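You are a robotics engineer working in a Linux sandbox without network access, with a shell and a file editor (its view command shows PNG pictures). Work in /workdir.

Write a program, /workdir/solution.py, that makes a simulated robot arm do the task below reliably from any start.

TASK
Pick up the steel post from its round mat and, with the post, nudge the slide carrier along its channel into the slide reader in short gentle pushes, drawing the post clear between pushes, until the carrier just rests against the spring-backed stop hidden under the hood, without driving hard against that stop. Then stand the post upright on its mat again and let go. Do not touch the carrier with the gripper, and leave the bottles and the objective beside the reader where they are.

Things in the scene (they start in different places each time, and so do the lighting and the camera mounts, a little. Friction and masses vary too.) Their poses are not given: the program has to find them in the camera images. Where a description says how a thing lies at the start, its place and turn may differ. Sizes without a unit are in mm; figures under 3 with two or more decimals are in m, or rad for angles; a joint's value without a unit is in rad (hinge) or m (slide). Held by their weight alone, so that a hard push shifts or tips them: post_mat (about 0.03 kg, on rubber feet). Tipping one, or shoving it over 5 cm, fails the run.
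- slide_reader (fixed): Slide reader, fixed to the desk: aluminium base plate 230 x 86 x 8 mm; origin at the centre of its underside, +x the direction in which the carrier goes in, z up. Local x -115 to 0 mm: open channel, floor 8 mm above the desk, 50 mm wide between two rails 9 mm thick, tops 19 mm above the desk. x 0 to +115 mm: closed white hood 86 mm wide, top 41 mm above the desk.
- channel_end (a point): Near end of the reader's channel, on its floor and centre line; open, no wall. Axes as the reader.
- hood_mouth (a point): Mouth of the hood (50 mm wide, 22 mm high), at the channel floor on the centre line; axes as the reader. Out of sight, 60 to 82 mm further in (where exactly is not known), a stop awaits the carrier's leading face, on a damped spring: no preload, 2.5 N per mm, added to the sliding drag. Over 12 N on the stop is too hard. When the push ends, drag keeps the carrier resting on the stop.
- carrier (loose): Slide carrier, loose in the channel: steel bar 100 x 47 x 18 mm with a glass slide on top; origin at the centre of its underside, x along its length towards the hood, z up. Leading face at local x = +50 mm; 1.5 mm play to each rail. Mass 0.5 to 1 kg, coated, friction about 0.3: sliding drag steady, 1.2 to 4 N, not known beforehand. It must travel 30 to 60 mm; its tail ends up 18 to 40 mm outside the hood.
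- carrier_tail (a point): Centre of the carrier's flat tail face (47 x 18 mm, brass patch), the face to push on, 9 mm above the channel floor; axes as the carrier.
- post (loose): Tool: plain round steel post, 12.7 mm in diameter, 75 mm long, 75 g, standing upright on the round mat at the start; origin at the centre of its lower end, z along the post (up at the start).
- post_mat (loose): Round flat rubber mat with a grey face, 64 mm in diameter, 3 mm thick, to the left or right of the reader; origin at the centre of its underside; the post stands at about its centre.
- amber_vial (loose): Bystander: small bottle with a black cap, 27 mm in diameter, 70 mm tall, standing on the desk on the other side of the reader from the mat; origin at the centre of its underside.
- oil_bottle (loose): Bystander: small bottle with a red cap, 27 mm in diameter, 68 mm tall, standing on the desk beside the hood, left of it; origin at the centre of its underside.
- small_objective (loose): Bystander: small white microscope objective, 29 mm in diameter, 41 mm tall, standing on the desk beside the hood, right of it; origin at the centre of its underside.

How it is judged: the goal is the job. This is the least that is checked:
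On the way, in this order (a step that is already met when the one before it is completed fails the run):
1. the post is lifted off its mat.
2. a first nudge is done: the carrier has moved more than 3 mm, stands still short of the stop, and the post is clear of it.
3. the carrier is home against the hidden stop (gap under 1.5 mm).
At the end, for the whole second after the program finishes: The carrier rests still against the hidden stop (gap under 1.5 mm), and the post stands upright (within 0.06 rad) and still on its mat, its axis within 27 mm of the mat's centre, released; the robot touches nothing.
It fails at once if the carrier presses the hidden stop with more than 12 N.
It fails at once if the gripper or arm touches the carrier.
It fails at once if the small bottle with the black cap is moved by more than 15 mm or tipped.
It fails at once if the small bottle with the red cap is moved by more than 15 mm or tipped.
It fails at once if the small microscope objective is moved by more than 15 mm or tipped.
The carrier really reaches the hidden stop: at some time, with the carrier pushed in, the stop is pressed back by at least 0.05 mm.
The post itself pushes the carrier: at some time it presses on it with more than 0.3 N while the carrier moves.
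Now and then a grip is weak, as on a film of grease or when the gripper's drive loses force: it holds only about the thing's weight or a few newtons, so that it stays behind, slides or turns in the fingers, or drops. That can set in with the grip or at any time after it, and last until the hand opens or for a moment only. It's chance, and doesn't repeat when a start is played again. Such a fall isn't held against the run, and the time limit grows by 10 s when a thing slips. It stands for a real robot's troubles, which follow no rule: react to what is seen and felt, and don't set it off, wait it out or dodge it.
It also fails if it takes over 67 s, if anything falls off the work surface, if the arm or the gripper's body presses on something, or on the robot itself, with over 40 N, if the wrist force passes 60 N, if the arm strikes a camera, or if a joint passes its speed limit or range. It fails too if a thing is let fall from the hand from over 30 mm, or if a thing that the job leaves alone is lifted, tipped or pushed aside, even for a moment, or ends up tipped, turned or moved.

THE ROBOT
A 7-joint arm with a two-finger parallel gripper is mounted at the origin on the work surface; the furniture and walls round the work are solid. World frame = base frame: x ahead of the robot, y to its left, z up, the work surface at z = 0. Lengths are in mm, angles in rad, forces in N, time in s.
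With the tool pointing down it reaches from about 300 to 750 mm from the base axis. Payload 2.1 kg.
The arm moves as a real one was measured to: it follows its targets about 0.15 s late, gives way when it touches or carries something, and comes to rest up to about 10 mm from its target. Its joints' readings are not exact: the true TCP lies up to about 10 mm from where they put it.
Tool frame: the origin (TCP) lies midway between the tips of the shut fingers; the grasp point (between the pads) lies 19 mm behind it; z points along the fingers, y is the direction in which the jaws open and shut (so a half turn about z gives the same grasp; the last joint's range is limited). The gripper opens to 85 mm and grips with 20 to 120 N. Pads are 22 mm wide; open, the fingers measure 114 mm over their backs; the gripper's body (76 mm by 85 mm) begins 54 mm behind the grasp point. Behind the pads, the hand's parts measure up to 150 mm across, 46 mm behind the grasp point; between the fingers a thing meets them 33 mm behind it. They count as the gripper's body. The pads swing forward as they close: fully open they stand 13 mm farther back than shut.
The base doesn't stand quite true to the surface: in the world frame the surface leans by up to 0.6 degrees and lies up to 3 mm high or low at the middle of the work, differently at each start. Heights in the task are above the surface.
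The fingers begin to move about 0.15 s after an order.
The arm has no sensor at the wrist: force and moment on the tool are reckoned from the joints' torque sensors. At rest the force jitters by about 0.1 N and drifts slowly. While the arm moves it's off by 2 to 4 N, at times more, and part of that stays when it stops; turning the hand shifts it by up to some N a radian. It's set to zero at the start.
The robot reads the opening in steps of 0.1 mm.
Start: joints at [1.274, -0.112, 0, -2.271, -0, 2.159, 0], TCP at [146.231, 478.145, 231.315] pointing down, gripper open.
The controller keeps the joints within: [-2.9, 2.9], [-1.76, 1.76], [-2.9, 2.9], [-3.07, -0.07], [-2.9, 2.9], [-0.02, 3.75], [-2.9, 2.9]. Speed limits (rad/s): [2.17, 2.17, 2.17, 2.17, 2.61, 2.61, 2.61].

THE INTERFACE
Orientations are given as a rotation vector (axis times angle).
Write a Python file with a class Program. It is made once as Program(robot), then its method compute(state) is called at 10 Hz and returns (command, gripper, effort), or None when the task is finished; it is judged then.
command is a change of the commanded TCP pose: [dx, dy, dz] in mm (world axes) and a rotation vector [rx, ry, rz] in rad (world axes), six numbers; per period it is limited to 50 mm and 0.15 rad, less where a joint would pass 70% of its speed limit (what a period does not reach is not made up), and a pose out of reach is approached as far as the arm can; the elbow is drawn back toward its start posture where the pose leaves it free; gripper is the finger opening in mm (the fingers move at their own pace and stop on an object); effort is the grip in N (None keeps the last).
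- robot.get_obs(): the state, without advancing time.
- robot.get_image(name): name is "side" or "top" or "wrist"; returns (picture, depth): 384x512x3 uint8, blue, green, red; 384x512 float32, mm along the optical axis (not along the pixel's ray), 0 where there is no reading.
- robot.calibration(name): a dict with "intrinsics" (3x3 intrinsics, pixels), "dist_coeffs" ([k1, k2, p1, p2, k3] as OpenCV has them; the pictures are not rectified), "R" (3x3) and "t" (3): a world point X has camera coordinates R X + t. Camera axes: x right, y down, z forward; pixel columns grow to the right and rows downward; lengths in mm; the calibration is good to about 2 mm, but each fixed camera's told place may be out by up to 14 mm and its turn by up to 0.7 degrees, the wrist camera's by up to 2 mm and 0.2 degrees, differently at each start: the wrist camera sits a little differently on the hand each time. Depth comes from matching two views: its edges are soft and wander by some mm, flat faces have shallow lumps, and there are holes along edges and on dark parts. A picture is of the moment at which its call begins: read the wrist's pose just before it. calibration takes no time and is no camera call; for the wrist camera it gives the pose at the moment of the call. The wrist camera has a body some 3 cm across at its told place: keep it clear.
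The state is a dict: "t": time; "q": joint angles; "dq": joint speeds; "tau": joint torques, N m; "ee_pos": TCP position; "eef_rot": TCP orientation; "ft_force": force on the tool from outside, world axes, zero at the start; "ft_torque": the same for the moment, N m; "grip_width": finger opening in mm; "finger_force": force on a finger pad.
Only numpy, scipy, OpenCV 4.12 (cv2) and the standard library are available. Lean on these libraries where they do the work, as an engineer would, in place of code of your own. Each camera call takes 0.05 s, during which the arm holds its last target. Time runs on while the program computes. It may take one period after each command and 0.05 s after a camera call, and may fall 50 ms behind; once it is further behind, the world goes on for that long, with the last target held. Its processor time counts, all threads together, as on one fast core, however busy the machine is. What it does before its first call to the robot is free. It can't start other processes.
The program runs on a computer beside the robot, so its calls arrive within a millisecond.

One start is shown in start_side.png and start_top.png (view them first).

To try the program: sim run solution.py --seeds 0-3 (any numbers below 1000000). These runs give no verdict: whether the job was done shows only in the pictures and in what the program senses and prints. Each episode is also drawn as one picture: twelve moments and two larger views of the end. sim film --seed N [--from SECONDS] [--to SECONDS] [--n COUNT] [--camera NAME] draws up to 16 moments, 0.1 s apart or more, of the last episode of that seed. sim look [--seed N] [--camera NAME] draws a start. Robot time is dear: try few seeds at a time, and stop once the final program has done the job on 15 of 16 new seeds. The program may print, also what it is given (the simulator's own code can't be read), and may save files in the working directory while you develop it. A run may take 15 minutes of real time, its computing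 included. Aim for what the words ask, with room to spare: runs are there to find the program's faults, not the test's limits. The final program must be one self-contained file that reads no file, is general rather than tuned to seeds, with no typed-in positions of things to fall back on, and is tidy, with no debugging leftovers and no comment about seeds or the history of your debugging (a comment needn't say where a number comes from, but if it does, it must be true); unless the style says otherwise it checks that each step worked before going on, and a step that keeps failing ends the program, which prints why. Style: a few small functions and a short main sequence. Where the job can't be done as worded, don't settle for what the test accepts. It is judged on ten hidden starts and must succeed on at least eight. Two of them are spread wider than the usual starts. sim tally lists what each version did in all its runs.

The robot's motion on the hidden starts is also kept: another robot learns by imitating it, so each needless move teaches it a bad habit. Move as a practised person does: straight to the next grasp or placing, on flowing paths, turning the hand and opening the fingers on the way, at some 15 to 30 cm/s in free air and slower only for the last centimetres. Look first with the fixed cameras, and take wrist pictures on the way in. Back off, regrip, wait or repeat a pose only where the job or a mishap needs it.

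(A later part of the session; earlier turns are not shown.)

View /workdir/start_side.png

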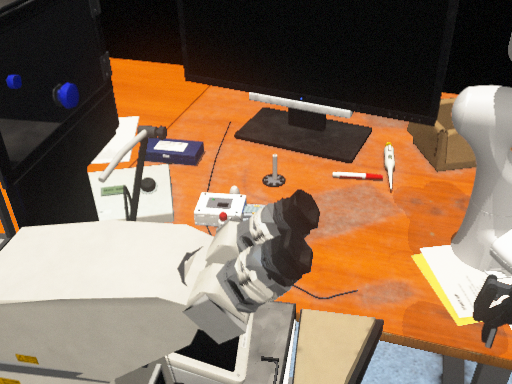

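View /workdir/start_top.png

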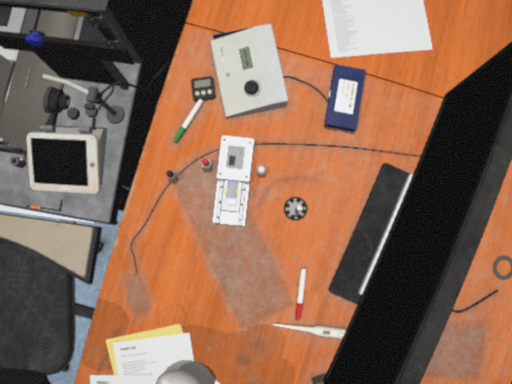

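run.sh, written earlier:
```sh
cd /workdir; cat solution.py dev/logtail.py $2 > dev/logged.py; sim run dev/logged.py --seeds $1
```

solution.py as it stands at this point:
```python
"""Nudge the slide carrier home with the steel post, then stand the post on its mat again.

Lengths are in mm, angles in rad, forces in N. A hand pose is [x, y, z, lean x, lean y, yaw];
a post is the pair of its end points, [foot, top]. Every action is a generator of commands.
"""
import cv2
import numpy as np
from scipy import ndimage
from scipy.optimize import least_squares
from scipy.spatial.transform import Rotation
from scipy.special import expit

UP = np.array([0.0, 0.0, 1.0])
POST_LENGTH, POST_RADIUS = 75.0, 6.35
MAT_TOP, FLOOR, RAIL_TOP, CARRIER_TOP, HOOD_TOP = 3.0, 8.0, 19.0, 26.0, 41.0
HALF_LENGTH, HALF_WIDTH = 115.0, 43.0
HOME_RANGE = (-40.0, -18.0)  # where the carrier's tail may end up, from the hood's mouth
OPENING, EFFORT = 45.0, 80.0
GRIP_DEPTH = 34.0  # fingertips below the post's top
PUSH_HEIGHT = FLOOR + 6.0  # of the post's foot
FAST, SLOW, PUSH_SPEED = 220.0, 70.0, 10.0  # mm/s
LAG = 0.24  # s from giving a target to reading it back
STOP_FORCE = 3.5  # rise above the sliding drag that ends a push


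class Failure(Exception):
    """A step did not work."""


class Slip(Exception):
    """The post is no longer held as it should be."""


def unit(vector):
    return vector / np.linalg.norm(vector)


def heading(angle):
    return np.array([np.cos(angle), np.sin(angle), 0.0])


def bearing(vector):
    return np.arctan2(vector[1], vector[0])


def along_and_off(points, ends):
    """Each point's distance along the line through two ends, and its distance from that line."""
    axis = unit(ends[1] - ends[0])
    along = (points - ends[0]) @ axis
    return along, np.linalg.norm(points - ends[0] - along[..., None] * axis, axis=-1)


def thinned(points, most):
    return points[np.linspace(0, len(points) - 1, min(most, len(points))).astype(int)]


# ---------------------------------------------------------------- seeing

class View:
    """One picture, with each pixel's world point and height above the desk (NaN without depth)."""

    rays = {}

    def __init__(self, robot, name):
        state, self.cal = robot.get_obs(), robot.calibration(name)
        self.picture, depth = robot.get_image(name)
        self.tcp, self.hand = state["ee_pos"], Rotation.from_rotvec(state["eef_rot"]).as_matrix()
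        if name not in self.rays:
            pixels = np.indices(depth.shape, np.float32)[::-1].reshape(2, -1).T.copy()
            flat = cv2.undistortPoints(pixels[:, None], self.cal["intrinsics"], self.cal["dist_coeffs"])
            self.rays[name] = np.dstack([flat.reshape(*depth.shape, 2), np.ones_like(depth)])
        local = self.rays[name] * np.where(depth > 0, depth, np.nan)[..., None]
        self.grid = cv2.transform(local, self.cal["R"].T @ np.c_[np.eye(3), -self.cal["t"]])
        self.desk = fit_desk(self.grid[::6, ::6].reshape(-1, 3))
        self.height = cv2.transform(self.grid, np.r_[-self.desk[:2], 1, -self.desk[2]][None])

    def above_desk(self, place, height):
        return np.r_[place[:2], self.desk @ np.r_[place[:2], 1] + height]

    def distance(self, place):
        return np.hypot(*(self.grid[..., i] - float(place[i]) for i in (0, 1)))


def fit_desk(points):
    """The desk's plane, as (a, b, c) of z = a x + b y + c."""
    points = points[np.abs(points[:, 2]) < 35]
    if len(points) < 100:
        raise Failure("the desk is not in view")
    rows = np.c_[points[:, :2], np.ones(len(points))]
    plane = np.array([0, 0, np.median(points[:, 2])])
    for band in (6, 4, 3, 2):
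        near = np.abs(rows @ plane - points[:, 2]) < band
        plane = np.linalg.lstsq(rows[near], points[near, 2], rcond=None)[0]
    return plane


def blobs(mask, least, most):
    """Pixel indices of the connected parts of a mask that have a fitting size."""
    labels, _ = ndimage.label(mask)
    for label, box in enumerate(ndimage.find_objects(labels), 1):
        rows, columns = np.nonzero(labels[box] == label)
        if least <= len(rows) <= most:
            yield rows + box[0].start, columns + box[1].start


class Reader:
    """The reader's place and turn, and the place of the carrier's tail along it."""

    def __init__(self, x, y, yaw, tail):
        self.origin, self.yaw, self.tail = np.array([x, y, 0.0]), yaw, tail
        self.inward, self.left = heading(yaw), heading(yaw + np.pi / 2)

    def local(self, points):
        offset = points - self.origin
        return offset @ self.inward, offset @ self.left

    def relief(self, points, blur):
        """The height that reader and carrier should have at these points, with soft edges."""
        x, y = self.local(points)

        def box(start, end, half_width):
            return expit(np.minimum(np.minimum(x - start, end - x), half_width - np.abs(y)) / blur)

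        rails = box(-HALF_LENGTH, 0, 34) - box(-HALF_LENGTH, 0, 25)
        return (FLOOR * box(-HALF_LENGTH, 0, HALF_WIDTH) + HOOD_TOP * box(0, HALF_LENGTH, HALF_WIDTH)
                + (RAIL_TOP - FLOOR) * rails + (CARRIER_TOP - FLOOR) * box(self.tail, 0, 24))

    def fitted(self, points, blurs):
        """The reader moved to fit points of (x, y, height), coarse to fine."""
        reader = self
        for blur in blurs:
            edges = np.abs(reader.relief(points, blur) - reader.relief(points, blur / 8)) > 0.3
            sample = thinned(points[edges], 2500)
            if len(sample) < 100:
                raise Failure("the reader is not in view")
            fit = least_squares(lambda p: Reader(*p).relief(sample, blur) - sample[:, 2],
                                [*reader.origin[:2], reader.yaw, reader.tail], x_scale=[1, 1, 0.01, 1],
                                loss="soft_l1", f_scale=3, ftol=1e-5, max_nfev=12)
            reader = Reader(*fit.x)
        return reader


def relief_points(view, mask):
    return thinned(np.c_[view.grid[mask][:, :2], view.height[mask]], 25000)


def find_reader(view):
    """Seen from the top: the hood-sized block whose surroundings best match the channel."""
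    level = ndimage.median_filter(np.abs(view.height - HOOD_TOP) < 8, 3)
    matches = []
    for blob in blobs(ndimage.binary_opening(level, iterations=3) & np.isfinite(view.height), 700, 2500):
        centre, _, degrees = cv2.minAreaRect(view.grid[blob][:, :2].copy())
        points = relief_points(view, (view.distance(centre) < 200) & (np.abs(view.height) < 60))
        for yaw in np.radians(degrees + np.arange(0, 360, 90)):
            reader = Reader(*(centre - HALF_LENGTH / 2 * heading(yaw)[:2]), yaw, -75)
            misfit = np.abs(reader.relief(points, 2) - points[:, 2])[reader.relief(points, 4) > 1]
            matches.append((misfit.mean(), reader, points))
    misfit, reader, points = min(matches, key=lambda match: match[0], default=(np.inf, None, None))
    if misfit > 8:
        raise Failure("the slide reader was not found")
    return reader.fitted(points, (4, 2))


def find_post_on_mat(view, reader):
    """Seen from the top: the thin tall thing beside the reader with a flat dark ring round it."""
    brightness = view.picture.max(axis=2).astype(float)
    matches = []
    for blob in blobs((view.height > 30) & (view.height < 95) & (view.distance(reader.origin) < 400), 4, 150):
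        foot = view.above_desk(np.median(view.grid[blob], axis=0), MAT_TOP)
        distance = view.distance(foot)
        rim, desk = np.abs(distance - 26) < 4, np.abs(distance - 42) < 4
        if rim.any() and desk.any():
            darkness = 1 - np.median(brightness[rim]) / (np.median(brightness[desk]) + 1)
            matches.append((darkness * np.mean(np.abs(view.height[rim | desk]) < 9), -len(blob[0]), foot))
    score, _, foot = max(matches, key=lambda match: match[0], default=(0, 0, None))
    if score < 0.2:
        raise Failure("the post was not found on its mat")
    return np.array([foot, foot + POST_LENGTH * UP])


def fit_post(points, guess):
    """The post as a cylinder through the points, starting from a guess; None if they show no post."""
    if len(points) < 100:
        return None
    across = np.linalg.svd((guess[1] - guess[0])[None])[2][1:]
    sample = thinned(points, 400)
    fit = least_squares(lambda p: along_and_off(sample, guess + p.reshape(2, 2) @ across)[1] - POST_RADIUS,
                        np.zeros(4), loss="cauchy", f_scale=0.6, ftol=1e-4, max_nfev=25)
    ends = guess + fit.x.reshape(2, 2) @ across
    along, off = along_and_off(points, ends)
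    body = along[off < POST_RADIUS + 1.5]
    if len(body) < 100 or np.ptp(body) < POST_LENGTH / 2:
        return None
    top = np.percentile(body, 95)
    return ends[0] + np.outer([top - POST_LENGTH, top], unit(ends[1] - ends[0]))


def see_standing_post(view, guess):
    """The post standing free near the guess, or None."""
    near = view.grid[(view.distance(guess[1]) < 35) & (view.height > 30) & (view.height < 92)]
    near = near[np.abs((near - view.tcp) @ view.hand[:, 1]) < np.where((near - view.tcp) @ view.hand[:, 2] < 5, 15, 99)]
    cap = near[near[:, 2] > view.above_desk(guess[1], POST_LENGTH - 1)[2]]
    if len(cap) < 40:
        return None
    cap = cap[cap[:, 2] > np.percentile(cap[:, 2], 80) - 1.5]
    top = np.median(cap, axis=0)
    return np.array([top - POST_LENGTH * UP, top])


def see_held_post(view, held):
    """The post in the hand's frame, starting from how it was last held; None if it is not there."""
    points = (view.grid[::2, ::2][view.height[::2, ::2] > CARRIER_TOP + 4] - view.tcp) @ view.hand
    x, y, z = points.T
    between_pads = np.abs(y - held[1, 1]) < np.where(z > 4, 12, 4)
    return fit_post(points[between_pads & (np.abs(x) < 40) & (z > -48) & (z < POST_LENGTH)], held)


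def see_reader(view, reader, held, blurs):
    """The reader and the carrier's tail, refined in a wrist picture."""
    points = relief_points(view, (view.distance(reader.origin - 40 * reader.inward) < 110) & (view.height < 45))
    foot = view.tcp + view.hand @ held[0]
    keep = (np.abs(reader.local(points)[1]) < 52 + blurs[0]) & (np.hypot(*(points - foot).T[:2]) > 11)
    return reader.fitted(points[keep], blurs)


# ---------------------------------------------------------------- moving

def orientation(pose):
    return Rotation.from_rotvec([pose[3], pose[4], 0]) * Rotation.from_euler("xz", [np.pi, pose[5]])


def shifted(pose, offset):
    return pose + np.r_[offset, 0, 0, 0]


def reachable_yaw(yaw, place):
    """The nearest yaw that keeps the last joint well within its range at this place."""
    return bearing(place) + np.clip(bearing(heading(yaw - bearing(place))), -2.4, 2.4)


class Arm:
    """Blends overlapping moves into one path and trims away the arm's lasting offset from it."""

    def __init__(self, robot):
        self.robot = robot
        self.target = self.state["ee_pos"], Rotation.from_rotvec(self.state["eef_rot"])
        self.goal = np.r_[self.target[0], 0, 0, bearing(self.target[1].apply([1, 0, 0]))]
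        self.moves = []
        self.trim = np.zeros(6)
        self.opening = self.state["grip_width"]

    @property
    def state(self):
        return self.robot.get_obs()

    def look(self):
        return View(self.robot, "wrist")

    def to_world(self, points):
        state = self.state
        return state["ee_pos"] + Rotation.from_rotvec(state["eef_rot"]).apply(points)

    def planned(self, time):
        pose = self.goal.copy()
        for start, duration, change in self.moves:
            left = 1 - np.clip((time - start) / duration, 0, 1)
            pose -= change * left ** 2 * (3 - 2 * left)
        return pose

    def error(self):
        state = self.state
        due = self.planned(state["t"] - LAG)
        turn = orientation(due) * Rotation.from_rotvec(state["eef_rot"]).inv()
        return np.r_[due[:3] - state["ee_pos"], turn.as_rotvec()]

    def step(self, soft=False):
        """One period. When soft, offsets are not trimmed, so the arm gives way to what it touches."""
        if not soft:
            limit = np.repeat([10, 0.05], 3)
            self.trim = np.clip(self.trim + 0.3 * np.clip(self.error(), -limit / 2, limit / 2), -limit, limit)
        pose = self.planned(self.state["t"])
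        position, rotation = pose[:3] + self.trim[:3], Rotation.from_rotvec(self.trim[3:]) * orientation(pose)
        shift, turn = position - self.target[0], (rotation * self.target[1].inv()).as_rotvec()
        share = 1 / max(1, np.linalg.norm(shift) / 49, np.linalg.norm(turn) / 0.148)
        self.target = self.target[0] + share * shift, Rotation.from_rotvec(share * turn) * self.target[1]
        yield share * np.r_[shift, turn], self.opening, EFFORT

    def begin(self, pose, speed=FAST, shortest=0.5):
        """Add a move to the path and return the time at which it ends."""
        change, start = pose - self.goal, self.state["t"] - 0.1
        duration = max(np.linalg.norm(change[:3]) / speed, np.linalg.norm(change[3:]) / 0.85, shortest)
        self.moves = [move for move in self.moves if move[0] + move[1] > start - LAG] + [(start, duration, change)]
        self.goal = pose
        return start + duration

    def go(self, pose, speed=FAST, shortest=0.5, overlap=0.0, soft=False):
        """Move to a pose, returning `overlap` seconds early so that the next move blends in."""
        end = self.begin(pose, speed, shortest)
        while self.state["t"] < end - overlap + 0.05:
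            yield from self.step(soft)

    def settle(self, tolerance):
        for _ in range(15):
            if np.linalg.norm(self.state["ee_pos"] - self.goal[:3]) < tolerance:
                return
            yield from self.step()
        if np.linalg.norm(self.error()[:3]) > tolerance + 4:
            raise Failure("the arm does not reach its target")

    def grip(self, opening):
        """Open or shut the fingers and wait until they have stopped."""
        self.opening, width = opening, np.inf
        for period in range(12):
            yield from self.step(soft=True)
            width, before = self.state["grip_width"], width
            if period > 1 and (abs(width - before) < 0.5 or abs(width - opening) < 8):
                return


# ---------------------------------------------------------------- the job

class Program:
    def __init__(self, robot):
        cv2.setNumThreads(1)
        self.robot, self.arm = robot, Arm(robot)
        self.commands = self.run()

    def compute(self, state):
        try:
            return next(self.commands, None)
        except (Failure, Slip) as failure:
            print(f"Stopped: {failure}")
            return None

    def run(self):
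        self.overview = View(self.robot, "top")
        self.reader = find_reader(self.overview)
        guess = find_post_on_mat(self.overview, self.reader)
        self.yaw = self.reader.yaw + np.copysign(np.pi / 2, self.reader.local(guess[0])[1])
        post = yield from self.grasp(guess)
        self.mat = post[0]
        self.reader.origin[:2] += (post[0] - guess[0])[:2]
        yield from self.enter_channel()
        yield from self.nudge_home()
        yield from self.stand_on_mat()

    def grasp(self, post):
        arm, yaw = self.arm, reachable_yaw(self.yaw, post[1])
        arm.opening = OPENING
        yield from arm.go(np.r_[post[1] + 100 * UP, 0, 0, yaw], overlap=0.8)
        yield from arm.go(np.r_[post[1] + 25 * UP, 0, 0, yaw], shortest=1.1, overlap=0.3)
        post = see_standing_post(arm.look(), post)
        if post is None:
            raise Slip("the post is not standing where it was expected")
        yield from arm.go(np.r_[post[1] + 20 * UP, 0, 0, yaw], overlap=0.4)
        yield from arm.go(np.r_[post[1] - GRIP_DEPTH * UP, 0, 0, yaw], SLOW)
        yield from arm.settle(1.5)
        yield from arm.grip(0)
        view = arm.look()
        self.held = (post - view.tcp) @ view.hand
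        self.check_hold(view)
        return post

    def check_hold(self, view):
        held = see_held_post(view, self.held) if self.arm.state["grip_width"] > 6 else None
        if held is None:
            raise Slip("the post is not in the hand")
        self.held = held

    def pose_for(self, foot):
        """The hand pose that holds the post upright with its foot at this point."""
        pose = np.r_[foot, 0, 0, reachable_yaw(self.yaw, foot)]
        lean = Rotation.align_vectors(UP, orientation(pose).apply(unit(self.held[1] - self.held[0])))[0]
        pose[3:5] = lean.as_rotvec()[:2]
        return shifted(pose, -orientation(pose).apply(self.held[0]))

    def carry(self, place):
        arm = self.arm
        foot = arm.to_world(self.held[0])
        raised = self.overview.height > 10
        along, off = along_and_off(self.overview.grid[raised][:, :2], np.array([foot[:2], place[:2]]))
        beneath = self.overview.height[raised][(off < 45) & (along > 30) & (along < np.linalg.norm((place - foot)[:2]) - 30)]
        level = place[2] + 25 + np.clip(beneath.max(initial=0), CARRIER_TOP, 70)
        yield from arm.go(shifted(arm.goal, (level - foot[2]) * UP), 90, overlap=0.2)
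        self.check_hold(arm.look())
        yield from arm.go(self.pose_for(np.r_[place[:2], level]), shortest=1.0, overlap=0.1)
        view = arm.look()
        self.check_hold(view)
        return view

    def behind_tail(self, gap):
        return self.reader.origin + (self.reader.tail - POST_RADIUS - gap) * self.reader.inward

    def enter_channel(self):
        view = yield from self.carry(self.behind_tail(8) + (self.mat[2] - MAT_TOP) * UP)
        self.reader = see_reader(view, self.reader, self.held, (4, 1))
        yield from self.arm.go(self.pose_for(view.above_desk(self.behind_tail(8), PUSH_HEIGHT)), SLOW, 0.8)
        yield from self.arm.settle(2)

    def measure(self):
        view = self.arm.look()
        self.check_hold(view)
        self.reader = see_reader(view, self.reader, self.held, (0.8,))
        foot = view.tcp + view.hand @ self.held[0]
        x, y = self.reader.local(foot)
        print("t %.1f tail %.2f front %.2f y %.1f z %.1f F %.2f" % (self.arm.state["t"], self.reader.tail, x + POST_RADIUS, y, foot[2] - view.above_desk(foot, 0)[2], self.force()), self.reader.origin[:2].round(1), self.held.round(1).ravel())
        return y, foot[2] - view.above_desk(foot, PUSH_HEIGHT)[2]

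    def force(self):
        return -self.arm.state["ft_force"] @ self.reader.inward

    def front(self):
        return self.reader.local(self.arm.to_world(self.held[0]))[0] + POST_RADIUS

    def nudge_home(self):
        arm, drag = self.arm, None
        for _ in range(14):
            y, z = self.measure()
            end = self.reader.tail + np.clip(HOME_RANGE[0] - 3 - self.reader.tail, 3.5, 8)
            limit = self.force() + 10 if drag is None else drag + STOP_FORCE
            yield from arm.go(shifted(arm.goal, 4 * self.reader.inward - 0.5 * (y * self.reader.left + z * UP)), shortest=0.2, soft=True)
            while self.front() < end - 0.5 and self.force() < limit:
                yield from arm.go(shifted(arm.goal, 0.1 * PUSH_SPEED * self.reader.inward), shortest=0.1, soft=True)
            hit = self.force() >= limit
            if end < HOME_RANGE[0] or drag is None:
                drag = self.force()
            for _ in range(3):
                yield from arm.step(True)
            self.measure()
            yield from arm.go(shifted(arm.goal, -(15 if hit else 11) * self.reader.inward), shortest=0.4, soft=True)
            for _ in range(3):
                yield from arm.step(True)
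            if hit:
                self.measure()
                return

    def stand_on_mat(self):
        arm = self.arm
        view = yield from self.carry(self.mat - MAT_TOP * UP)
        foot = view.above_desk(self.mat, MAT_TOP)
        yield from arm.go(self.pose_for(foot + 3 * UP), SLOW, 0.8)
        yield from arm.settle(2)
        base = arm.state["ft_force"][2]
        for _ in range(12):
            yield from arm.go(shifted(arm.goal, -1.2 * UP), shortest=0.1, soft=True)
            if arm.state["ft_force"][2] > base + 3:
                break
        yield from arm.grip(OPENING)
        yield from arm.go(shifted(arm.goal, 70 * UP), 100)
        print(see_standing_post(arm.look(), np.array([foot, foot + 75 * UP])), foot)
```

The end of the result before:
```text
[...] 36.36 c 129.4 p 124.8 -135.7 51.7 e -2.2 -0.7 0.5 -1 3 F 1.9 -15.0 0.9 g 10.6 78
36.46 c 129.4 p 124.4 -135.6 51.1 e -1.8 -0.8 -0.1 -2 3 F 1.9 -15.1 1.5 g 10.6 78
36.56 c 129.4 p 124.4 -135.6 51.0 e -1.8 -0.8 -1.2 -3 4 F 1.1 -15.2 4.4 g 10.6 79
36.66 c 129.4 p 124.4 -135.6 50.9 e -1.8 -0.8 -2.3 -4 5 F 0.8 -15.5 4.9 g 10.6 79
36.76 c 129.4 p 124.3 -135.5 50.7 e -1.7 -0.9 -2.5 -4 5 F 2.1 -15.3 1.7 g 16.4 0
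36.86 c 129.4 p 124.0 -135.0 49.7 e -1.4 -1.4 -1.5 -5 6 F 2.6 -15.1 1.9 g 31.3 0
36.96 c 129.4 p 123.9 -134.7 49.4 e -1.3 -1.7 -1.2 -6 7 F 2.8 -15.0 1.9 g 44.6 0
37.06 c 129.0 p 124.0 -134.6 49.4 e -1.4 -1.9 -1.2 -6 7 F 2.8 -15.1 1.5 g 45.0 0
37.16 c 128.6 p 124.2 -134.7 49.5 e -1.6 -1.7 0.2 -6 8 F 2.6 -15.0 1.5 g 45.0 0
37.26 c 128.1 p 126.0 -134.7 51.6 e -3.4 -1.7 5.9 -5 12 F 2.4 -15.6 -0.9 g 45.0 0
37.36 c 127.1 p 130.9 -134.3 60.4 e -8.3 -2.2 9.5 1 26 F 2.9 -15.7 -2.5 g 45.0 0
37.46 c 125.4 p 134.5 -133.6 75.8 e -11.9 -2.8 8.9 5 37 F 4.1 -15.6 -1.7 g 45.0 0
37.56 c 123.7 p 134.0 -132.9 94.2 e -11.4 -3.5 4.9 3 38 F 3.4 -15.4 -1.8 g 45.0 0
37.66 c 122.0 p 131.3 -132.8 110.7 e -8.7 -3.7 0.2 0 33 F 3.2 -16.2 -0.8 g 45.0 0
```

```bash
cd /workdir; cat > dev/ed.py <<'E'
s=open('solution.py').read()
def between(a,b,new):
    global s
    i=s.index(a); j=s.index(b,i) if b else len(s); s=s[:i]+new+s[j:]
between('HOME_RANGE =','\n\nclass Failure','''HOME_RANGE = (-44.0, -14.0)  # of the carrier's tail from the hood's mouth, with 4 mm for measuring
OPENING, WIDE_OPENING, EFFORT = 45.0, 60.0, 80.0
GRIP_DEPTH = 33.0  # of the fingertips below the post's top
PUSH_HEIGHT = FLOOR + 6.0  # of the post's foot
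FAST, SLOW, PUSH_SPEED = 210.0, 70.0, 14.0  # mm/s
PERIOD, LAG = 0.1, 0.24  # s; LAG runs from giving a target to reading it back
NUDGE, CLEARANCE = 6.0, 5.5
ARM_STIFFNESS = 0.45  # N/mm, sideways at the post's foot
STOP_FORCE = 3.0  # rise above the sliding drag that marks the stop
PICK_UP_LEAN = 0.6  # of the hand when it picks up a fallen post
''')
between('def fit_post(','def see_reader','''def fit_post(points, guess):
    """The post as a cylinder through the points, starting from a guess; None if they show no post."""
    if len(points) < 100:
        return None
    across, sample, shift = np.linalg.svd((guess[1] - guess[0])[None])[2][1:], thinned(points, 400), np.zeros(4)
    for loss in ("soft_l1", "cauchy"):
        shift = least_squares(lambda p: along_and_off(sample, guess + p.reshape(2, 2) @ across)[1] - POST_RADIUS,
                              shift, loss=loss, f_scale=0.6, ftol=1e-4, max_nfev=20).x
    ends = guess + shift.reshape(2, 2) @ across
    along, off = along_and_off(points, ends)
    body = along[off < POST_RADIUS + 1.5]
    if len(body) < 100 or np.ptp(body) < POST_LENGTH / 2:
        return None
    top = np.percentile(body, 95)
    return ends[0] + np.outer([top - POST_LENGTH, top], direction(ends))


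def see_standing_post(view, place):
    """The post standing free near this place, or None."""
    cap = view.grid[(view.distance(place) < 40) & (view.height > POST_LENGTH - 2.5) & (view.height < 92)]
    _, y, z = view.in_hand(cap).T
    cap = cap[(np.abs(y) < 15) | (z > 5)]  # not the open fingers
    if len(cap) < 40:
        return None
    top = np.median(cap[cap[:, 2] > np.percentile(cap[:, 2], 80) - 1.5], axis=0)
    return np.array([top - POST_LENGTH * UP, top])


def see_lying_post(view, reader, clutter):
    """A post-sized rod that lies where nothing lay at the start, its top towards the robot; or None."""
    mask = (view.height > 7) & (view.height < 58)
    points = np.c_[view.grid[mask][:, :2], view.height[mask]]
    mask[mask] = points[:, 2] > reader.relief(points, 0.5) + 7
    for blob in blobs(ndimage.binary_opening(ndimage.binary_closing(mask)), 40, 6000):
        points = view.grid[blob][mask[blob]]
        centre, size, _ = cv2.minAreaRect(points[:, :2].copy())
        known = np.linalg.norm(clutter[:, :2] - centre, axis=1).min(initial=np.inf) < 10
        if known or abs(max(size) - POST_LENGTH) > 9 or not 7 < min(size) < 19:
            continue
        axis = np.linalg.svd(points - points.mean(axis=0), full_matrices=False)[2][0]
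        middle = np.r_[centre, np.median(points[:, 2]) - 0.8 * POST_RADIUS]
        return middle + np.outer([0.5, -0.5], axis) * np.copysign(POST_LENGTH, axis @ middle)
    return None


def see_held_post(view, held):
    """The post in the hand's frame, starting from how it was last held; None if it is not there."""
    points = view.in_hand(view.grid[::2, ::2][view.height[::2, ::2] > CARRIER_TOP + 4])
    along, off = along_and_off(points, held)
    between_pads = np.abs(points[:, 1] - held[1, 1]) < np.where(points[:, 2] > 4, 12, 4)
    post = fit_post(points[between_pads & (off < 30) & (along > -5) & (points[:, 2] > -48)], held)
    if post is not None:
        post[:, 1] = post[:, 1].mean()  # it lies flat against the pads
    return post


''')
between('def see_reader','\n\n# ----','''def see_reader(view, reader, held, blurs):
    """The reader and the carrier's tail, refined in a wrist picture that also shows the held post."""
    points = relief_points(view, (view.distance(reader.origin - 40 * reader.inward) < 110) & (view.height < 45))
    foot = view.tcp + view.hand @ held[0]
    keep = (np.abs(reader.local(points)[1]) < 50 + 3 * blurs[0]) & (np.hypot(*(points - foot).T[:2]) > 11)
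    return reader.fitted(points[keep], blurs)
''')
between('def along_and_off','def thinned','''def direction(ends):
    return (ends[1] - ends[0]) / np.linalg.norm(ends[1] - ends[0])


def along_and_off(points, ends):
    """Each point's distance along the line through two ends, and its distance from that line."""
    along = (points - ends[0]) @ direction(ends)
    return along, np.linalg.norm(points - ends[0] - np.outer(along, direction(ends)), axis=1)


''')
between('def unit(','def heading','')
s=s.replace('''    def distance(self, place):''','''    def in_hand(self, points):
        return (points - self.tcp) @ self.hand

    def distance(self, place):''')
s=s.replace('''    def relief(self, points, blur):''','''    def behind_tail(self, gap):
        """Where the post's axis is when it stands this far clear of the carrier."""
        return self.origin + (self.tail - POST_RADIUS - gap) * self.inward

    def relief(self, points, blur):''')
s=s.replace('-len(blob[0]), foot))','foot))').replace('score, _, foot = max(matches, key=lambda match: match[0], default=(0, 0, None))','score, foot = max(matches, key=lambda match: match[0], default=(0, None))')
between('class Arm:',None,'''class Arm:
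    """Blends overlapping moves into one path and trims away the arm's offset from it."""

    def __init__(self, robot):
        self.robot = robot
        self.target = self.state["ee_pos"], Rotation.from_rotvec(self.state["eef_rot"])
        self.goal = np.r_[self.target[0], 0, 0, bearing(self.target[1].apply([1, 0, 0]))]
        self.moves = []
        self.trim = self.earlier_trim = np.zeros(6)
        self.opening = OPENING
        self.holding = False

    @property
    def state(self):
        return self.robot.get_obs()

    def look(self):
        return View(self.robot, "wrist")

    def to_world(self, points):
        state = self.state
        return state["ee_pos"] + Rotation.from_rotvec(state["eef_rot"]).apply(points)

    def planned(self, time):
        pose = self.goal.copy()
        for start, duration, change in self.moves:
            left = 1 - np.clip((time - start) / duration, 0, 1)
            pose -= change * left ** 2 * (3 - 2 * left)
        return pose

    def error(self):
        state = self.state
        due = self.planned(state["t"] - LAG)
        turn = orientation(due) * Rotation.from_rotvec(state["eef_rot"]).inv()
        return np.r_[due[:3] - state["ee_pos"], turn.as_rotvec()]

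    def step(self, soft=False):
        """One period. When soft, the trim is left as it is, so the arm gives way to what it touches."""
        if self.holding and self.state["grip_width"] < POST_RADIUS:
            raise Slip("the post has left the fingers")
        pending, self.earlier_trim = self.trim - self.earlier_trim, self.trim
        if not soft:
            limit = np.repeat([12, 0.05], 3)
            self.trim = np.clip(self.trim + 0.45 * (self.error() - pending), -limit, limit)
        pose = self.planned(self.state["t"])
        position, rotation = pose[:3] + self.trim[:3], Rotation.from_rotvec(self.trim[3:]) * orientation(pose)
        shift, turn = position - self.target[0], (rotation * self.target[1].inv()).as_rotvec()
        share = 1 / max(1, np.linalg.norm(shift) / 49, np.linalg.norm(turn) / 0.148)
        self.target = self.target[0] + share * shift, Rotation.from_rotvec(share * turn) * self.target[1]
        yield share * np.r_[shift, turn], self.opening, EFFORT

    def go(self, pose, speed=FAST, shortest=0.5, overlap=0.0, soft=False):
        """Move to a pose, returning `overlap` seconds early so that the next move blends in."""
        change, start = pose - self.goal, self.state["t"] - PERIOD
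        duration = max(np.linalg.norm(change[:3]) / speed, np.linalg.norm(change[3:]) / 0.85, shortest)
        self.moves = [move for move in self.moves if move[0] + move[1] > start - LAG] + [(start, duration, change)]
        self.goal = pose
        while self.state["t"] < start + duration - overlap + PERIOD / 2:
            yield from self.step(soft)

    def go_by(self, offset, **how):
        yield from self.go(shifted(self.goal, offset), **how)

    def halt(self):
        self.goal, self.moves = self.planned(self.state["t"] - PERIOD), []
        yield from self.go(self.goal, shortest=0.4, soft=True)

    def settle(self, tolerance):
        for _ in range(10):
            if np.linalg.norm(self.state["ee_pos"] - self.goal[:3]) < tolerance:
                return
            yield from self.step()
        if np.linalg.norm(self.error()[:3]) > tolerance + 5:
            raise Failure("the arm does not reach its target")

    def grip(self, opening):
        """Open or shut the fingers and wait until they are there or press on something."""
        self.opening, self.holding = opening, False
        for _ in range(8):
            yield from self.step(soft=True)
            state = self.state
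            if abs(state["grip_width"] - opening) < opening / 3 or (opening == 0 and state["finger_force"] > EFFORT / 2):
                break
        self.holding = opening == 0


# ---------------------------------------------------------------- the job

class Program:
    def __init__(self, robot):
        cv2.setNumThreads(1)
        self.robot, self.arm = robot, Arm(robot)
        self.reader = self.clutter = self.side = None  # set by survey
        self.mat = None  # where the post's foot stood
        self.held = self.gripped = None  # the post in the hand's frame: now, and when it was grasped
        self.drags = []  # the resistance at the end of each push that slid freely
        self.home = False
        self.commands = self.run()

    def compute(self, state):
        try:
            return next(self.commands, None)
        except Failure as failure:
            print(f"Stopped: {failure}.")
            return None

    def run(self):
        post = yield from self.survey_and_approach()
        for _ in range(6):
            try:
                if post is None:
                    post = yield from self.recover()
                if not (self.home and self.on_mat(post[0])):
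                    yield from self.grasp(post)
                    if not self.home:
                        yield from self.enter_channel()
                        yield from self.nudge_home()
                    yield from self.stand_on_mat()
                yield from self.withdraw()
                print("Done: the carrier is home and the post stands on its mat.")
                return
            except Slip as slip:
                print(f"Slip: {slip}.")
                post = None
        raise Failure("the post keeps slipping")

    # ------------------------------------------------------------ handling the post

    def survey_and_approach(self):
        """Find things from the top, go to the post, and correct their places by its wrist picture."""
        view = View(self.robot, "top")
        self.reader = find_reader(view)
        guess = find_post_on_mat(view, self.reader)
        self.side = np.sign(self.reader.local(guess[0])[1])
        raised = relief_points(view, (view.height > 8) & (view.distance(guess[0]) > 30)
                               & (view.distance(self.reader.origin) < 450))
        self.clutter = raised[self.reader.relief(raised, 2) < 1]
        post = yield from self.approach(guess)
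        self.mat = post[0]
        self.reader.origin[:2] += (post[0] - guess[0])[:2]
        self.clutter[:, :2] += (post[0] - guess[0])[:2]
        return post

    def on_mat(self, point):
        return np.linalg.norm((point - self.mat)[:2]) < 12

    def pose_at(self, point):
        """Pointing down, the jaws along the channel, the camera on the side away from the mat."""
        return np.r_[point, 0, 0, reachable_yaw(self.reader.yaw + self.side * np.pi / 2, point)]

    def pose_holding(self, foot):
        """The pose that holds the post upright with its foot at this point."""
        pose, axis = self.pose_at(foot), direction(self.held)
        if axis[0] < -0.5:  # held aslant: lean back towards the robot, over the reader's side
            pose[5] = bearing(foot) - 2.0 * self.side
        pose[3:5] = Rotation.align_vectors(UP, orientation(pose).apply(axis))[0].as_rotvec()[:2]
        return shifted(pose, -orientation(pose).apply(self.held[0]))

    def approach(self, guess):
        """Come in over the standing post and return it as the wrist camera sees it."""
        if np.linalg.norm((self.arm.goal[:3] - guess[1])[:2]) > 60:
            yield from self.arm.go(self.pose_at(guess[1] + 100 * UP), overlap=0.8)
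        yield from self.arm.go(self.pose_at(guess[1] + 25 * UP), shortest=1.1, overlap=0.3)
        for _ in range(4):
            post = see_standing_post(self.arm.look(), guess[1])
            if post is not None:
                return post
            yield from self.arm.step()
        raise Failure("the post is not standing where it was seen")

    def grasp(self, post):
        arm = self.arm
        yield from arm.go(self.pose_at(np.r_[post[1, :2], arm.goal[2]]), overlap=0.5)
        yield from arm.go(self.pose_at(post[1] - GRIP_DEPTH * UP), SLOW)
        yield from arm.settle(2.5)
        yield from arm.grip(0)
        view = arm.look()
        self.held = self.gripped = view.in_hand(post) * [1, 0, 1]
        self.check_hold(view)
        self.gripped = self.held

    def check_hold(self, view, play=3.5):
        """See how the post lies in the hand, and make sure that it has not slipped."""
        held = see_held_post(view, self.held)
        if held is None:
            raise Slip("the post is not seen in the hand")
        self.held = held
        if np.abs(held - self.gripped)[:, ::2].max() > play:
            raise Slip("the post has moved in the fingers")
        if self.arm.state["finger_force"] < EFFORT / 4:
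            raise Slip("the grip has lost its force")

    def carry(self, place):
        """Lift the post just over what is in the way and take it above a place."""
        arm, foot = self.arm, self.arm.to_world(self.held[0])
        if np.linalg.norm((place - foot)[:2]) < 20:
            return
        path = np.linspace(foot, place, 40)
        beside = self.clutter[KDTree(path[:, :2]).query(self.clutter[:, :2], distance_upper_bound=30)[0] < 30]
        tallest = max(beside[:, 2].max(initial=0), HOOD_TOP if self.reader.relief(path, 6).max() > 4 + CARRIER_TOP
                      or self.reader.local(self.mat)[0] > -30 else CARRIER_TOP)
        level = self.mat[2] + min(tallest, POST_LENGTH) + 16
        yield from arm.go_by(max(level - foot[2], 0) * UP, speed=90, shortest=0.7, overlap=0.3)
        self.check_hold(arm.look())
        yield from arm.go(self.pose_holding(np.r_[place[:2], level]), shortest=1.2, overlap=0.1)

    def set_down(self, foot, opening):
        """Lower the post until its foot is felt to bear at this point, and let go."""
        arm = self.arm
        yield from arm.go(self.pose_holding(foot + 2.5 * UP), SLOW)
        yield from arm.settle(3)
        free = arm.state["ft_force"][2]
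        for _ in range(12):
            yield from arm.go_by(-1.2 * UP, shortest=PERIOD, soft=True)
            if arm.state["ft_force"][2] > free + 2 and arm.to_world(self.held[0])[2] < foot[2] + 2:
                break
        if arm.to_world(self.held[0])[2] > foot[2] + 6:
            raise Failure("the post does not come down to its place")
        yield from arm.grip(opening)

    def stand_on_mat(self):
        yield from self.carry(self.mat)
        view = self.arm.look()
        self.check_hold(view, play=GRIP_DEPTH)
        yield from self.set_down(view.above_desk(self.mat, MAT_TOP), WIDE_OPENING)

    def withdraw(self):
        """Take the open hand away and return the post as it is seen to stand on its mat."""
        yield from self.arm.go_by(orientation(self.arm.goal).apply(-65 * UP), speed=80)
        post = see_standing_post(self.arm.look(), self.mat)
        if post is None or not self.on_mat(post[0]):
            raise Slip("the post is not standing on its mat")
        return post

    # ------------------------------------------------------------ nudging

    def enter_channel(self):
        yield from self.carry(self.reader.behind_tail(10))
        view = self.arm.look()
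        self.reader = see_reader(view, self.reader, self.held, (4, 1))
        self.check_hold(view)
        yield from self.arm.go(self.pose_holding(view.above_desk(self.reader.behind_tail(10), PUSH_HEIGHT)), SLOW, 0.8)
        yield from self.arm.settle(4)

    def front(self):
        """How far along the channel the post's pushing side is."""
        return self.reader.local(self.arm.to_world(self.held[0]))[0] + POST_RADIUS

    def resistance(self):
        """The force against the push, up to a constant: as sensed, and by how far the arm gives way."""
        inward = self.reader.inward
        return np.array([-self.arm.state["ft_force"] @ inward,
                         ARM_STIFFNESS * (self.arm.goal[:3] @ inward - self.front())])

    def nudge(self, aim):
        """One short push, after which the post is drawn clear. True if it met the stop."""
        arm, reader, rest = self.arm, self.reader, self.resistance()
        drag = np.median(self.drags, axis=0) if len(self.drags) > 1 else np.full(2, 8.0)
        yield from arm.go_by(aim + (reader.tail - self.front()) * reader.inward, speed=25, shortest=0.3, soft=True)
        stopped = False
        while self.front() < reader.tail + NUDGE and not stopped:
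            yield from arm.go_by(PUSH_SPEED * PERIOD * reader.inward, shortest=PERIOD, soft=True)
            excess = self.resistance() - rest - drag
            stopped = (excess.min() > STOP_FORCE and self.front() > HOME_RANGE[0]) or excess.max() > 2.3 * STOP_FORCE
        load = self.resistance() - rest
        if not stopped:
            self.drags.append(load)
        back = max(load[1] / ARM_STIFFNESS - PUSH_SPEED * LAG, 8) + CLEARANCE
        yield from arm.go_by(-back * reader.inward, shortest=0.4, overlap=-0.3, soft=True)
        return stopped

    def nudge_home(self):
        stopped = False
        for _ in range(16):
            view = self.arm.look()
            self.reader = see_reader(view, self.reader, self.held, (3, 0.8))
            self.check_hold(view)
            if stopped or self.reader.tail > HOME_RANGE[1]:
                break
            miss = view.above_desk(self.reader.behind_tail(0), PUSH_HEIGHT) - self.arm.to_world(self.held[0])
            stopped = yield from self.nudge(0.5 * (miss - (miss @ self.reader.inward) * self.reader.inward))
        self.home = stopped and HOME_RANGE[0] < self.reader.tail < HOME_RANGE[1]
        if not self.home:
            raise Failure(f"the stop was not felt where it can be; the carrier's tail is {-self.reader.tail:.0f} mm out")

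    # ------------------------------------------------------------ after a slip

    def recover(self):
        """Get the post standing free below the open hand again, and return it."""
        arm = self.arm
        arm.holding = False
        yield from arm.halt()
        view = arm.look()
        held = see_held_post(view, self.held)
        if held is not None and arm.opening == 0 and arm.state["grip_width"] > POST_RADIUS:
            self.held = self.gripped = held
            foot = arm.to_world(held[0])
            places = view.above_desk(self.mat, MAT_TOP), view.above_desk(self.reader.behind_tail(8), FLOOR)
            yield from self.set_down(min(places, key=lambda place: np.linalg.norm(place - foot)), OPENING)
        else:
            yield from arm.grip(OPENING)
        post = see_standing_post(arm.look(), arm.to_world(self.held[1]))
        if post is not None:
            return post
        yield from self.pick_up_lying((yield from self.find_fallen()))
        yield from self.stand_on_mat()
        return (yield from self.approach((yield from self.withdraw())))

    def find_fallen(self):
        """Look for the fallen post from above the hand's place, the mat and the reader, until it lies still."""
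        arm = self.arm
        for place, height in ((arm.goal, 170), (self.mat, 260), (self.reader.behind_tail(60), 260)):
            arm.opening = 85
            yield from arm.go(self.pose_at(np.r_[place[:2], height]), overlap=-LAG)
            post = see_lying_post(arm.look(), self.reader, self.clutter)
            while post is not None:
                yield from arm.go(arm.goal, shortest=0.3)
                before, post = post, see_lying_post(arm.look(), self.reader, self.clutter)
                if post is not None and np.linalg.norm((post - before).mean(axis=0)) < 1.5:
                    return post
        raise Failure("the fallen post was not found")

    def pick_up_lying(self, post):
        """Grasp it aslant near its top and lift it, so that leaning the other way stands it up."""
        arm, axis = self.arm, direction(post)
        arm.opening = OPENING * 2 / 3
        pose = np.r_[post[1] - 22 * axis + 3 * UP, PICK_UP_LEAN * np.cross(UP, axis)[:2], reachable_yaw(bearing(-axis), post[1])]
        yield from arm.go(shifted(pose, 60 * UP), shortest=1.2, overlap=0.2)
        yield from arm.go(pose, 50)
        yield from arm.settle(2)
        yield from arm.grip(0)
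        self.held = self.gripped = arm.look().in_hand(post) * [1, 0, 1]
        yield from arm.go_by(110 * UP, speed=110)
        self.check_hold(arm.look(), play=GRIP_DEPTH)
        self.gripped = self.held
''')
s=s.replace('from scipy.spatial.transform','from scipy.spatial import KDTree\nfrom scipy.spatial.transform')
s=s.replace('''        tallest = max(beside[:, 2].max(initial=0), HOOD_TOP if self.reader.relief(path, 6).max() > 4 + CARRIER_TOP
                      or self.reader.local(self.mat)[0] > -30 else CARRIER_TOP)
        level = self.mat[2] + min(tallest, POST_LENGTH) + 16
''','''        level = self.mat[2] + min(beside[:, 2].max(initial=HOOD_TOP), POST_LENGTH) + 14
''')
open('solution.py','w').write(s)
E
python3 dev/ed.py; cat >> dev/logtail.py <<'E'
    def nudge(s,aim):
        t=s.arm.state['t'];g=s.reader.tail-s.front();rest=s.resistance();m=np.zeros(2);gen=super().nudge(aim)
        try:
            while True:
                m=np.maximum(m,s.resistance()-rest);yield next(gen)
        except StopIteration as e: r=e.value
        print('t %.1f tail %.1f gap %.1f miss %.1f z %.1f load %.1f %.1f %s'%(t,s.reader.tail,g,2*aim@s.reader.left,2*aim[2],*m,'STOP' if r else ''))
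        return r
    def nudge_home(s):
        yield from super().nudge_home(); print('home tail %.1f gap %.1f'%(s.reader.tail,s.reader.tail-s.front()))
    def withdraw(s):
        p=yield from super().withdraw(); print('post',(p[0]-s.mat).round(1),'mat',s.mat.round(),'reader',s.reader.origin.round(),round(bearing(s.reader.inward),2),'qmax',np.abs([l[0]['q'] for l in s._log]).max(0).round(1)); return p
    def recover(s):
        print('recover at %.1f'%s.arm.state['t'],(s.held-s.gripped).round(1).ravel(),s.arm.state['grip_width'],s.arm.state['finger_force']); return (yield from super().recover())
E
bash dev/run.sh 1-5
```

```text
seed 1: ran (27.9 s)
  peaks (forces smoothed over 0.04 s; joint_speed as a share of its limit): {'wrist_N': 7.27, 'joint_speed': 0.62}
  printed:
    t 8.2 tail -76.0 gap 9.8 miss 3.2 z 3.0 load 4.2 3.3 
    t 9.8 tail -68.9 gap 7.5 miss 6.6 z 4.8 load 3.8 3.3 
    t 11.8 tail -62.0 gap 5.7 miss 3.2 z 3.1 load 5.4 3.9 
    t 13.9 tail -53.4 gap 5.1 miss 2.2 z 1.5 load 5.1 4.1 
    t 16.1 tail -45.2 gap 5.5 miss 1.5 z 0.8 load 4.6 4.2 
    t 18.2 tail -37.8 gap 5.2 miss 0.8 z 0.7 load 6.1 4.3 
    t 20.4 tail -32.3 gap 3.7 miss -0.1 z -0.1 load 8.4 7.0 STOP
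    home tail -32.0 gap 0.8
    post [ 0.4  0.9 -1.2] mat [ 624. -337.    7.] reader [518. -97.   0.] 0.57 qmax [1.3 0.8 0.5 2.7 0.2 2.6 0.8]
    Done: the carrier is home and the post stands on its mat.
    log 47525
seed 2: ran (31.1 s, 0.05 s of it while the program computed)
  peaks (forces smoothed over 0.04 s; joint_speed as a share of its limit): {'wrist_N': 9.98, 'joint_speed': 0.32}
  printed:
    t 7.7 tail -79.6 gap 4.7 miss 0.2 z 2.2 load 2.7 6.2 
    t 10.2 tail -71.5 gap 8.2 miss -4.0 z -1.4 load 4.3 3.8 
    t 12.3 tail -63.6 gap 6.1 miss -2.8 z -2.3 load 5.7 3.8 
    t 14.5 tail -55.3 gap 6.3 miss -1.6 z -1.1 load 5.7 3.9 
    t 16.6 tail -47.2 gap 6.1 miss -1.0 z -0.5 load 5.1 3.9 
    t 18.8 tail -39.3 gap 5.8 miss -0.4 z -0.1 load 5.0 3.9 
    t 20.9 tail -31.7 gap 6.0 miss -1.1 z 0.1 load 7.8 6.7 
    t 23.5 tail -27.0 gap 3.3 miss -1.2 z -0.6 load 8.6 6.9 STOP
    home tail -27.3 gap 0.5
    post [ 2.3 -1.6 -0.5] mat [531.  75.   7.] reader [551. -88.   0.] 0.01 qmax [1.3 0.3 0.5 2.5 0.2 2.7 1.8]
    Done: the carrier is home and the post stands on its mat.
    log 43779
seed 3: ran (29.45 s, 0.05 s of it while the program computed)
  peaks (forces smoothed over 0.04 s; joint_speed as a share of its limit): {'wrist_N': 6.38, 'joint_speed': 0.43}
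  printed:
    t 8.2 tail -78.0 gap 6.5 miss -0.1 z 0.9 load 4.2 4.5 
    t 10.5 tail -70.0 gap 6.9 miss -2.7 z -2.4 load 4.4 3.6 
    t 12.6 tail -62.6 gap 6.5 miss -2.0 z -1.3 load 4.2 3.6 
    t 14.6 tail -55.5 gap 6.5 miss -1.7 z -0.6 load 4.2 3.6 
    t 16.6 tail -48.3 gap 6.5 miss -1.3 z -0.2 load 4.0 3.7 
    t 18.7 tail -41.2 gap 6.6 miss -1.2 z 0.1 load 7.2 4.8 
    t 20.9 tail -36.2 gap 3.2 miss -1.0 z -1.0 load 8.4 7.0 STOP
    home tail -35.6 gap 1.8
    post [-0.2 -3.2 -1.1] mat [639. -36.   7.] reader [ 532. -161.    0.] -0.15 qmax [1.3 0.6 0.5 2.6 0.2 2.7 1.8]
    Done: the carrier is home and the post stands on its mat.
    log 62782
seed 4: ran (29.3 s)
  peaks (forces smoothed over 0.04 s; joint_speed as a share of its limit): {'wrist_N': 6.32, 'joint_speed': 0.34}
  printed:
    t 8.9 tail -78.2 gap 11.3 miss 1.7 z 1.8 load 3.7 3.7 
    t 10.4 tail -69.8 gap 4.8 miss 0.9 z 5.7 load 4.4 3.8 
    t 12.6 tail -61.7 gap 5.5 miss 0.4 z 4.0 load 4.8 4.2 
    t 14.8 tail -53.9 gap 5.3 miss -0.0 z 2.1 load 5.6 4.3 
    t 16.9 tail -46.8 gap 5.1 miss -0.3 z 1.1 load 3.7 4.4 
    t 19.1 tail -38.1 gap 5.1 miss -0.3 z 0.7 load 5.0 4.4 
    t 21.4 tail -29.9 gap 4.9 miss -0.7 z 0.3 load 8.3 7.7 STOP
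    home tail -26.3 gap 4.2
    post [ 0.6  0.5 -0.9] mat [ 585. -316.    9.] reader [ 610. -165.    0.] -0.23 qmax [1.3 0.6 0.4 2.8 0.2 2.6 1.5]
    Done: the carrier is home and the post stands on its mat.
    log 48533
seed 5: ran (26.35 s)
  peaks (forces smoothed over 0.04 s; joint_speed as a share of its limit): {'wrist_N': 5.48, 'joint_speed': 0.5}
  printed:
    t 8.6 tail -80.0 gap 10.1 miss 1.1 z 2.3 load 2.9 3.4 
    t 10.2 tail -71.1 gap 5.3 miss 0.5 z 5.8 load 4.3 3.3 
    t 12.2 tail -63.5 gap 5.5 miss 0.9 z 5.8 load 4.9 4.1 
    t 14.3 tail -56.0 gap 5.7 miss 0.3 z 3.4 load 5.2 4.0 
    t 16.5 tail -47.8 gap 6.0 miss 0.4 z 1.7 load 4.8 4.1 
    t 18.6 tail -40.2 gap 5.6 miss -0.3 z 0.9 load 7.9 7.1 STOP
    home tail -36.5 gap 3.6
    post [ 1.5  0.1 -1.1] mat [ 589. -406.    4.] reader [ 602. -140.    0.] -0.12 qmax [1.3 0.8 0.4 2.8 0.2 2.6 1.5]
    Done: the carrier is home and the post stands on its mat.
    log 52391
seed 1 drawn, picture: /workdir/pics/film_14_1.png
seed 2 drawn, picture: /workdir/pics/film_14_2.png
seed 3 drawn, picture: /workdir/pics/film_14_3.png
seed 4 drawn, picture: /workdir/pics/film_14_4.png
seed 5 drawn, picture: /workdir/pics/film_14_5.png
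5 run
```

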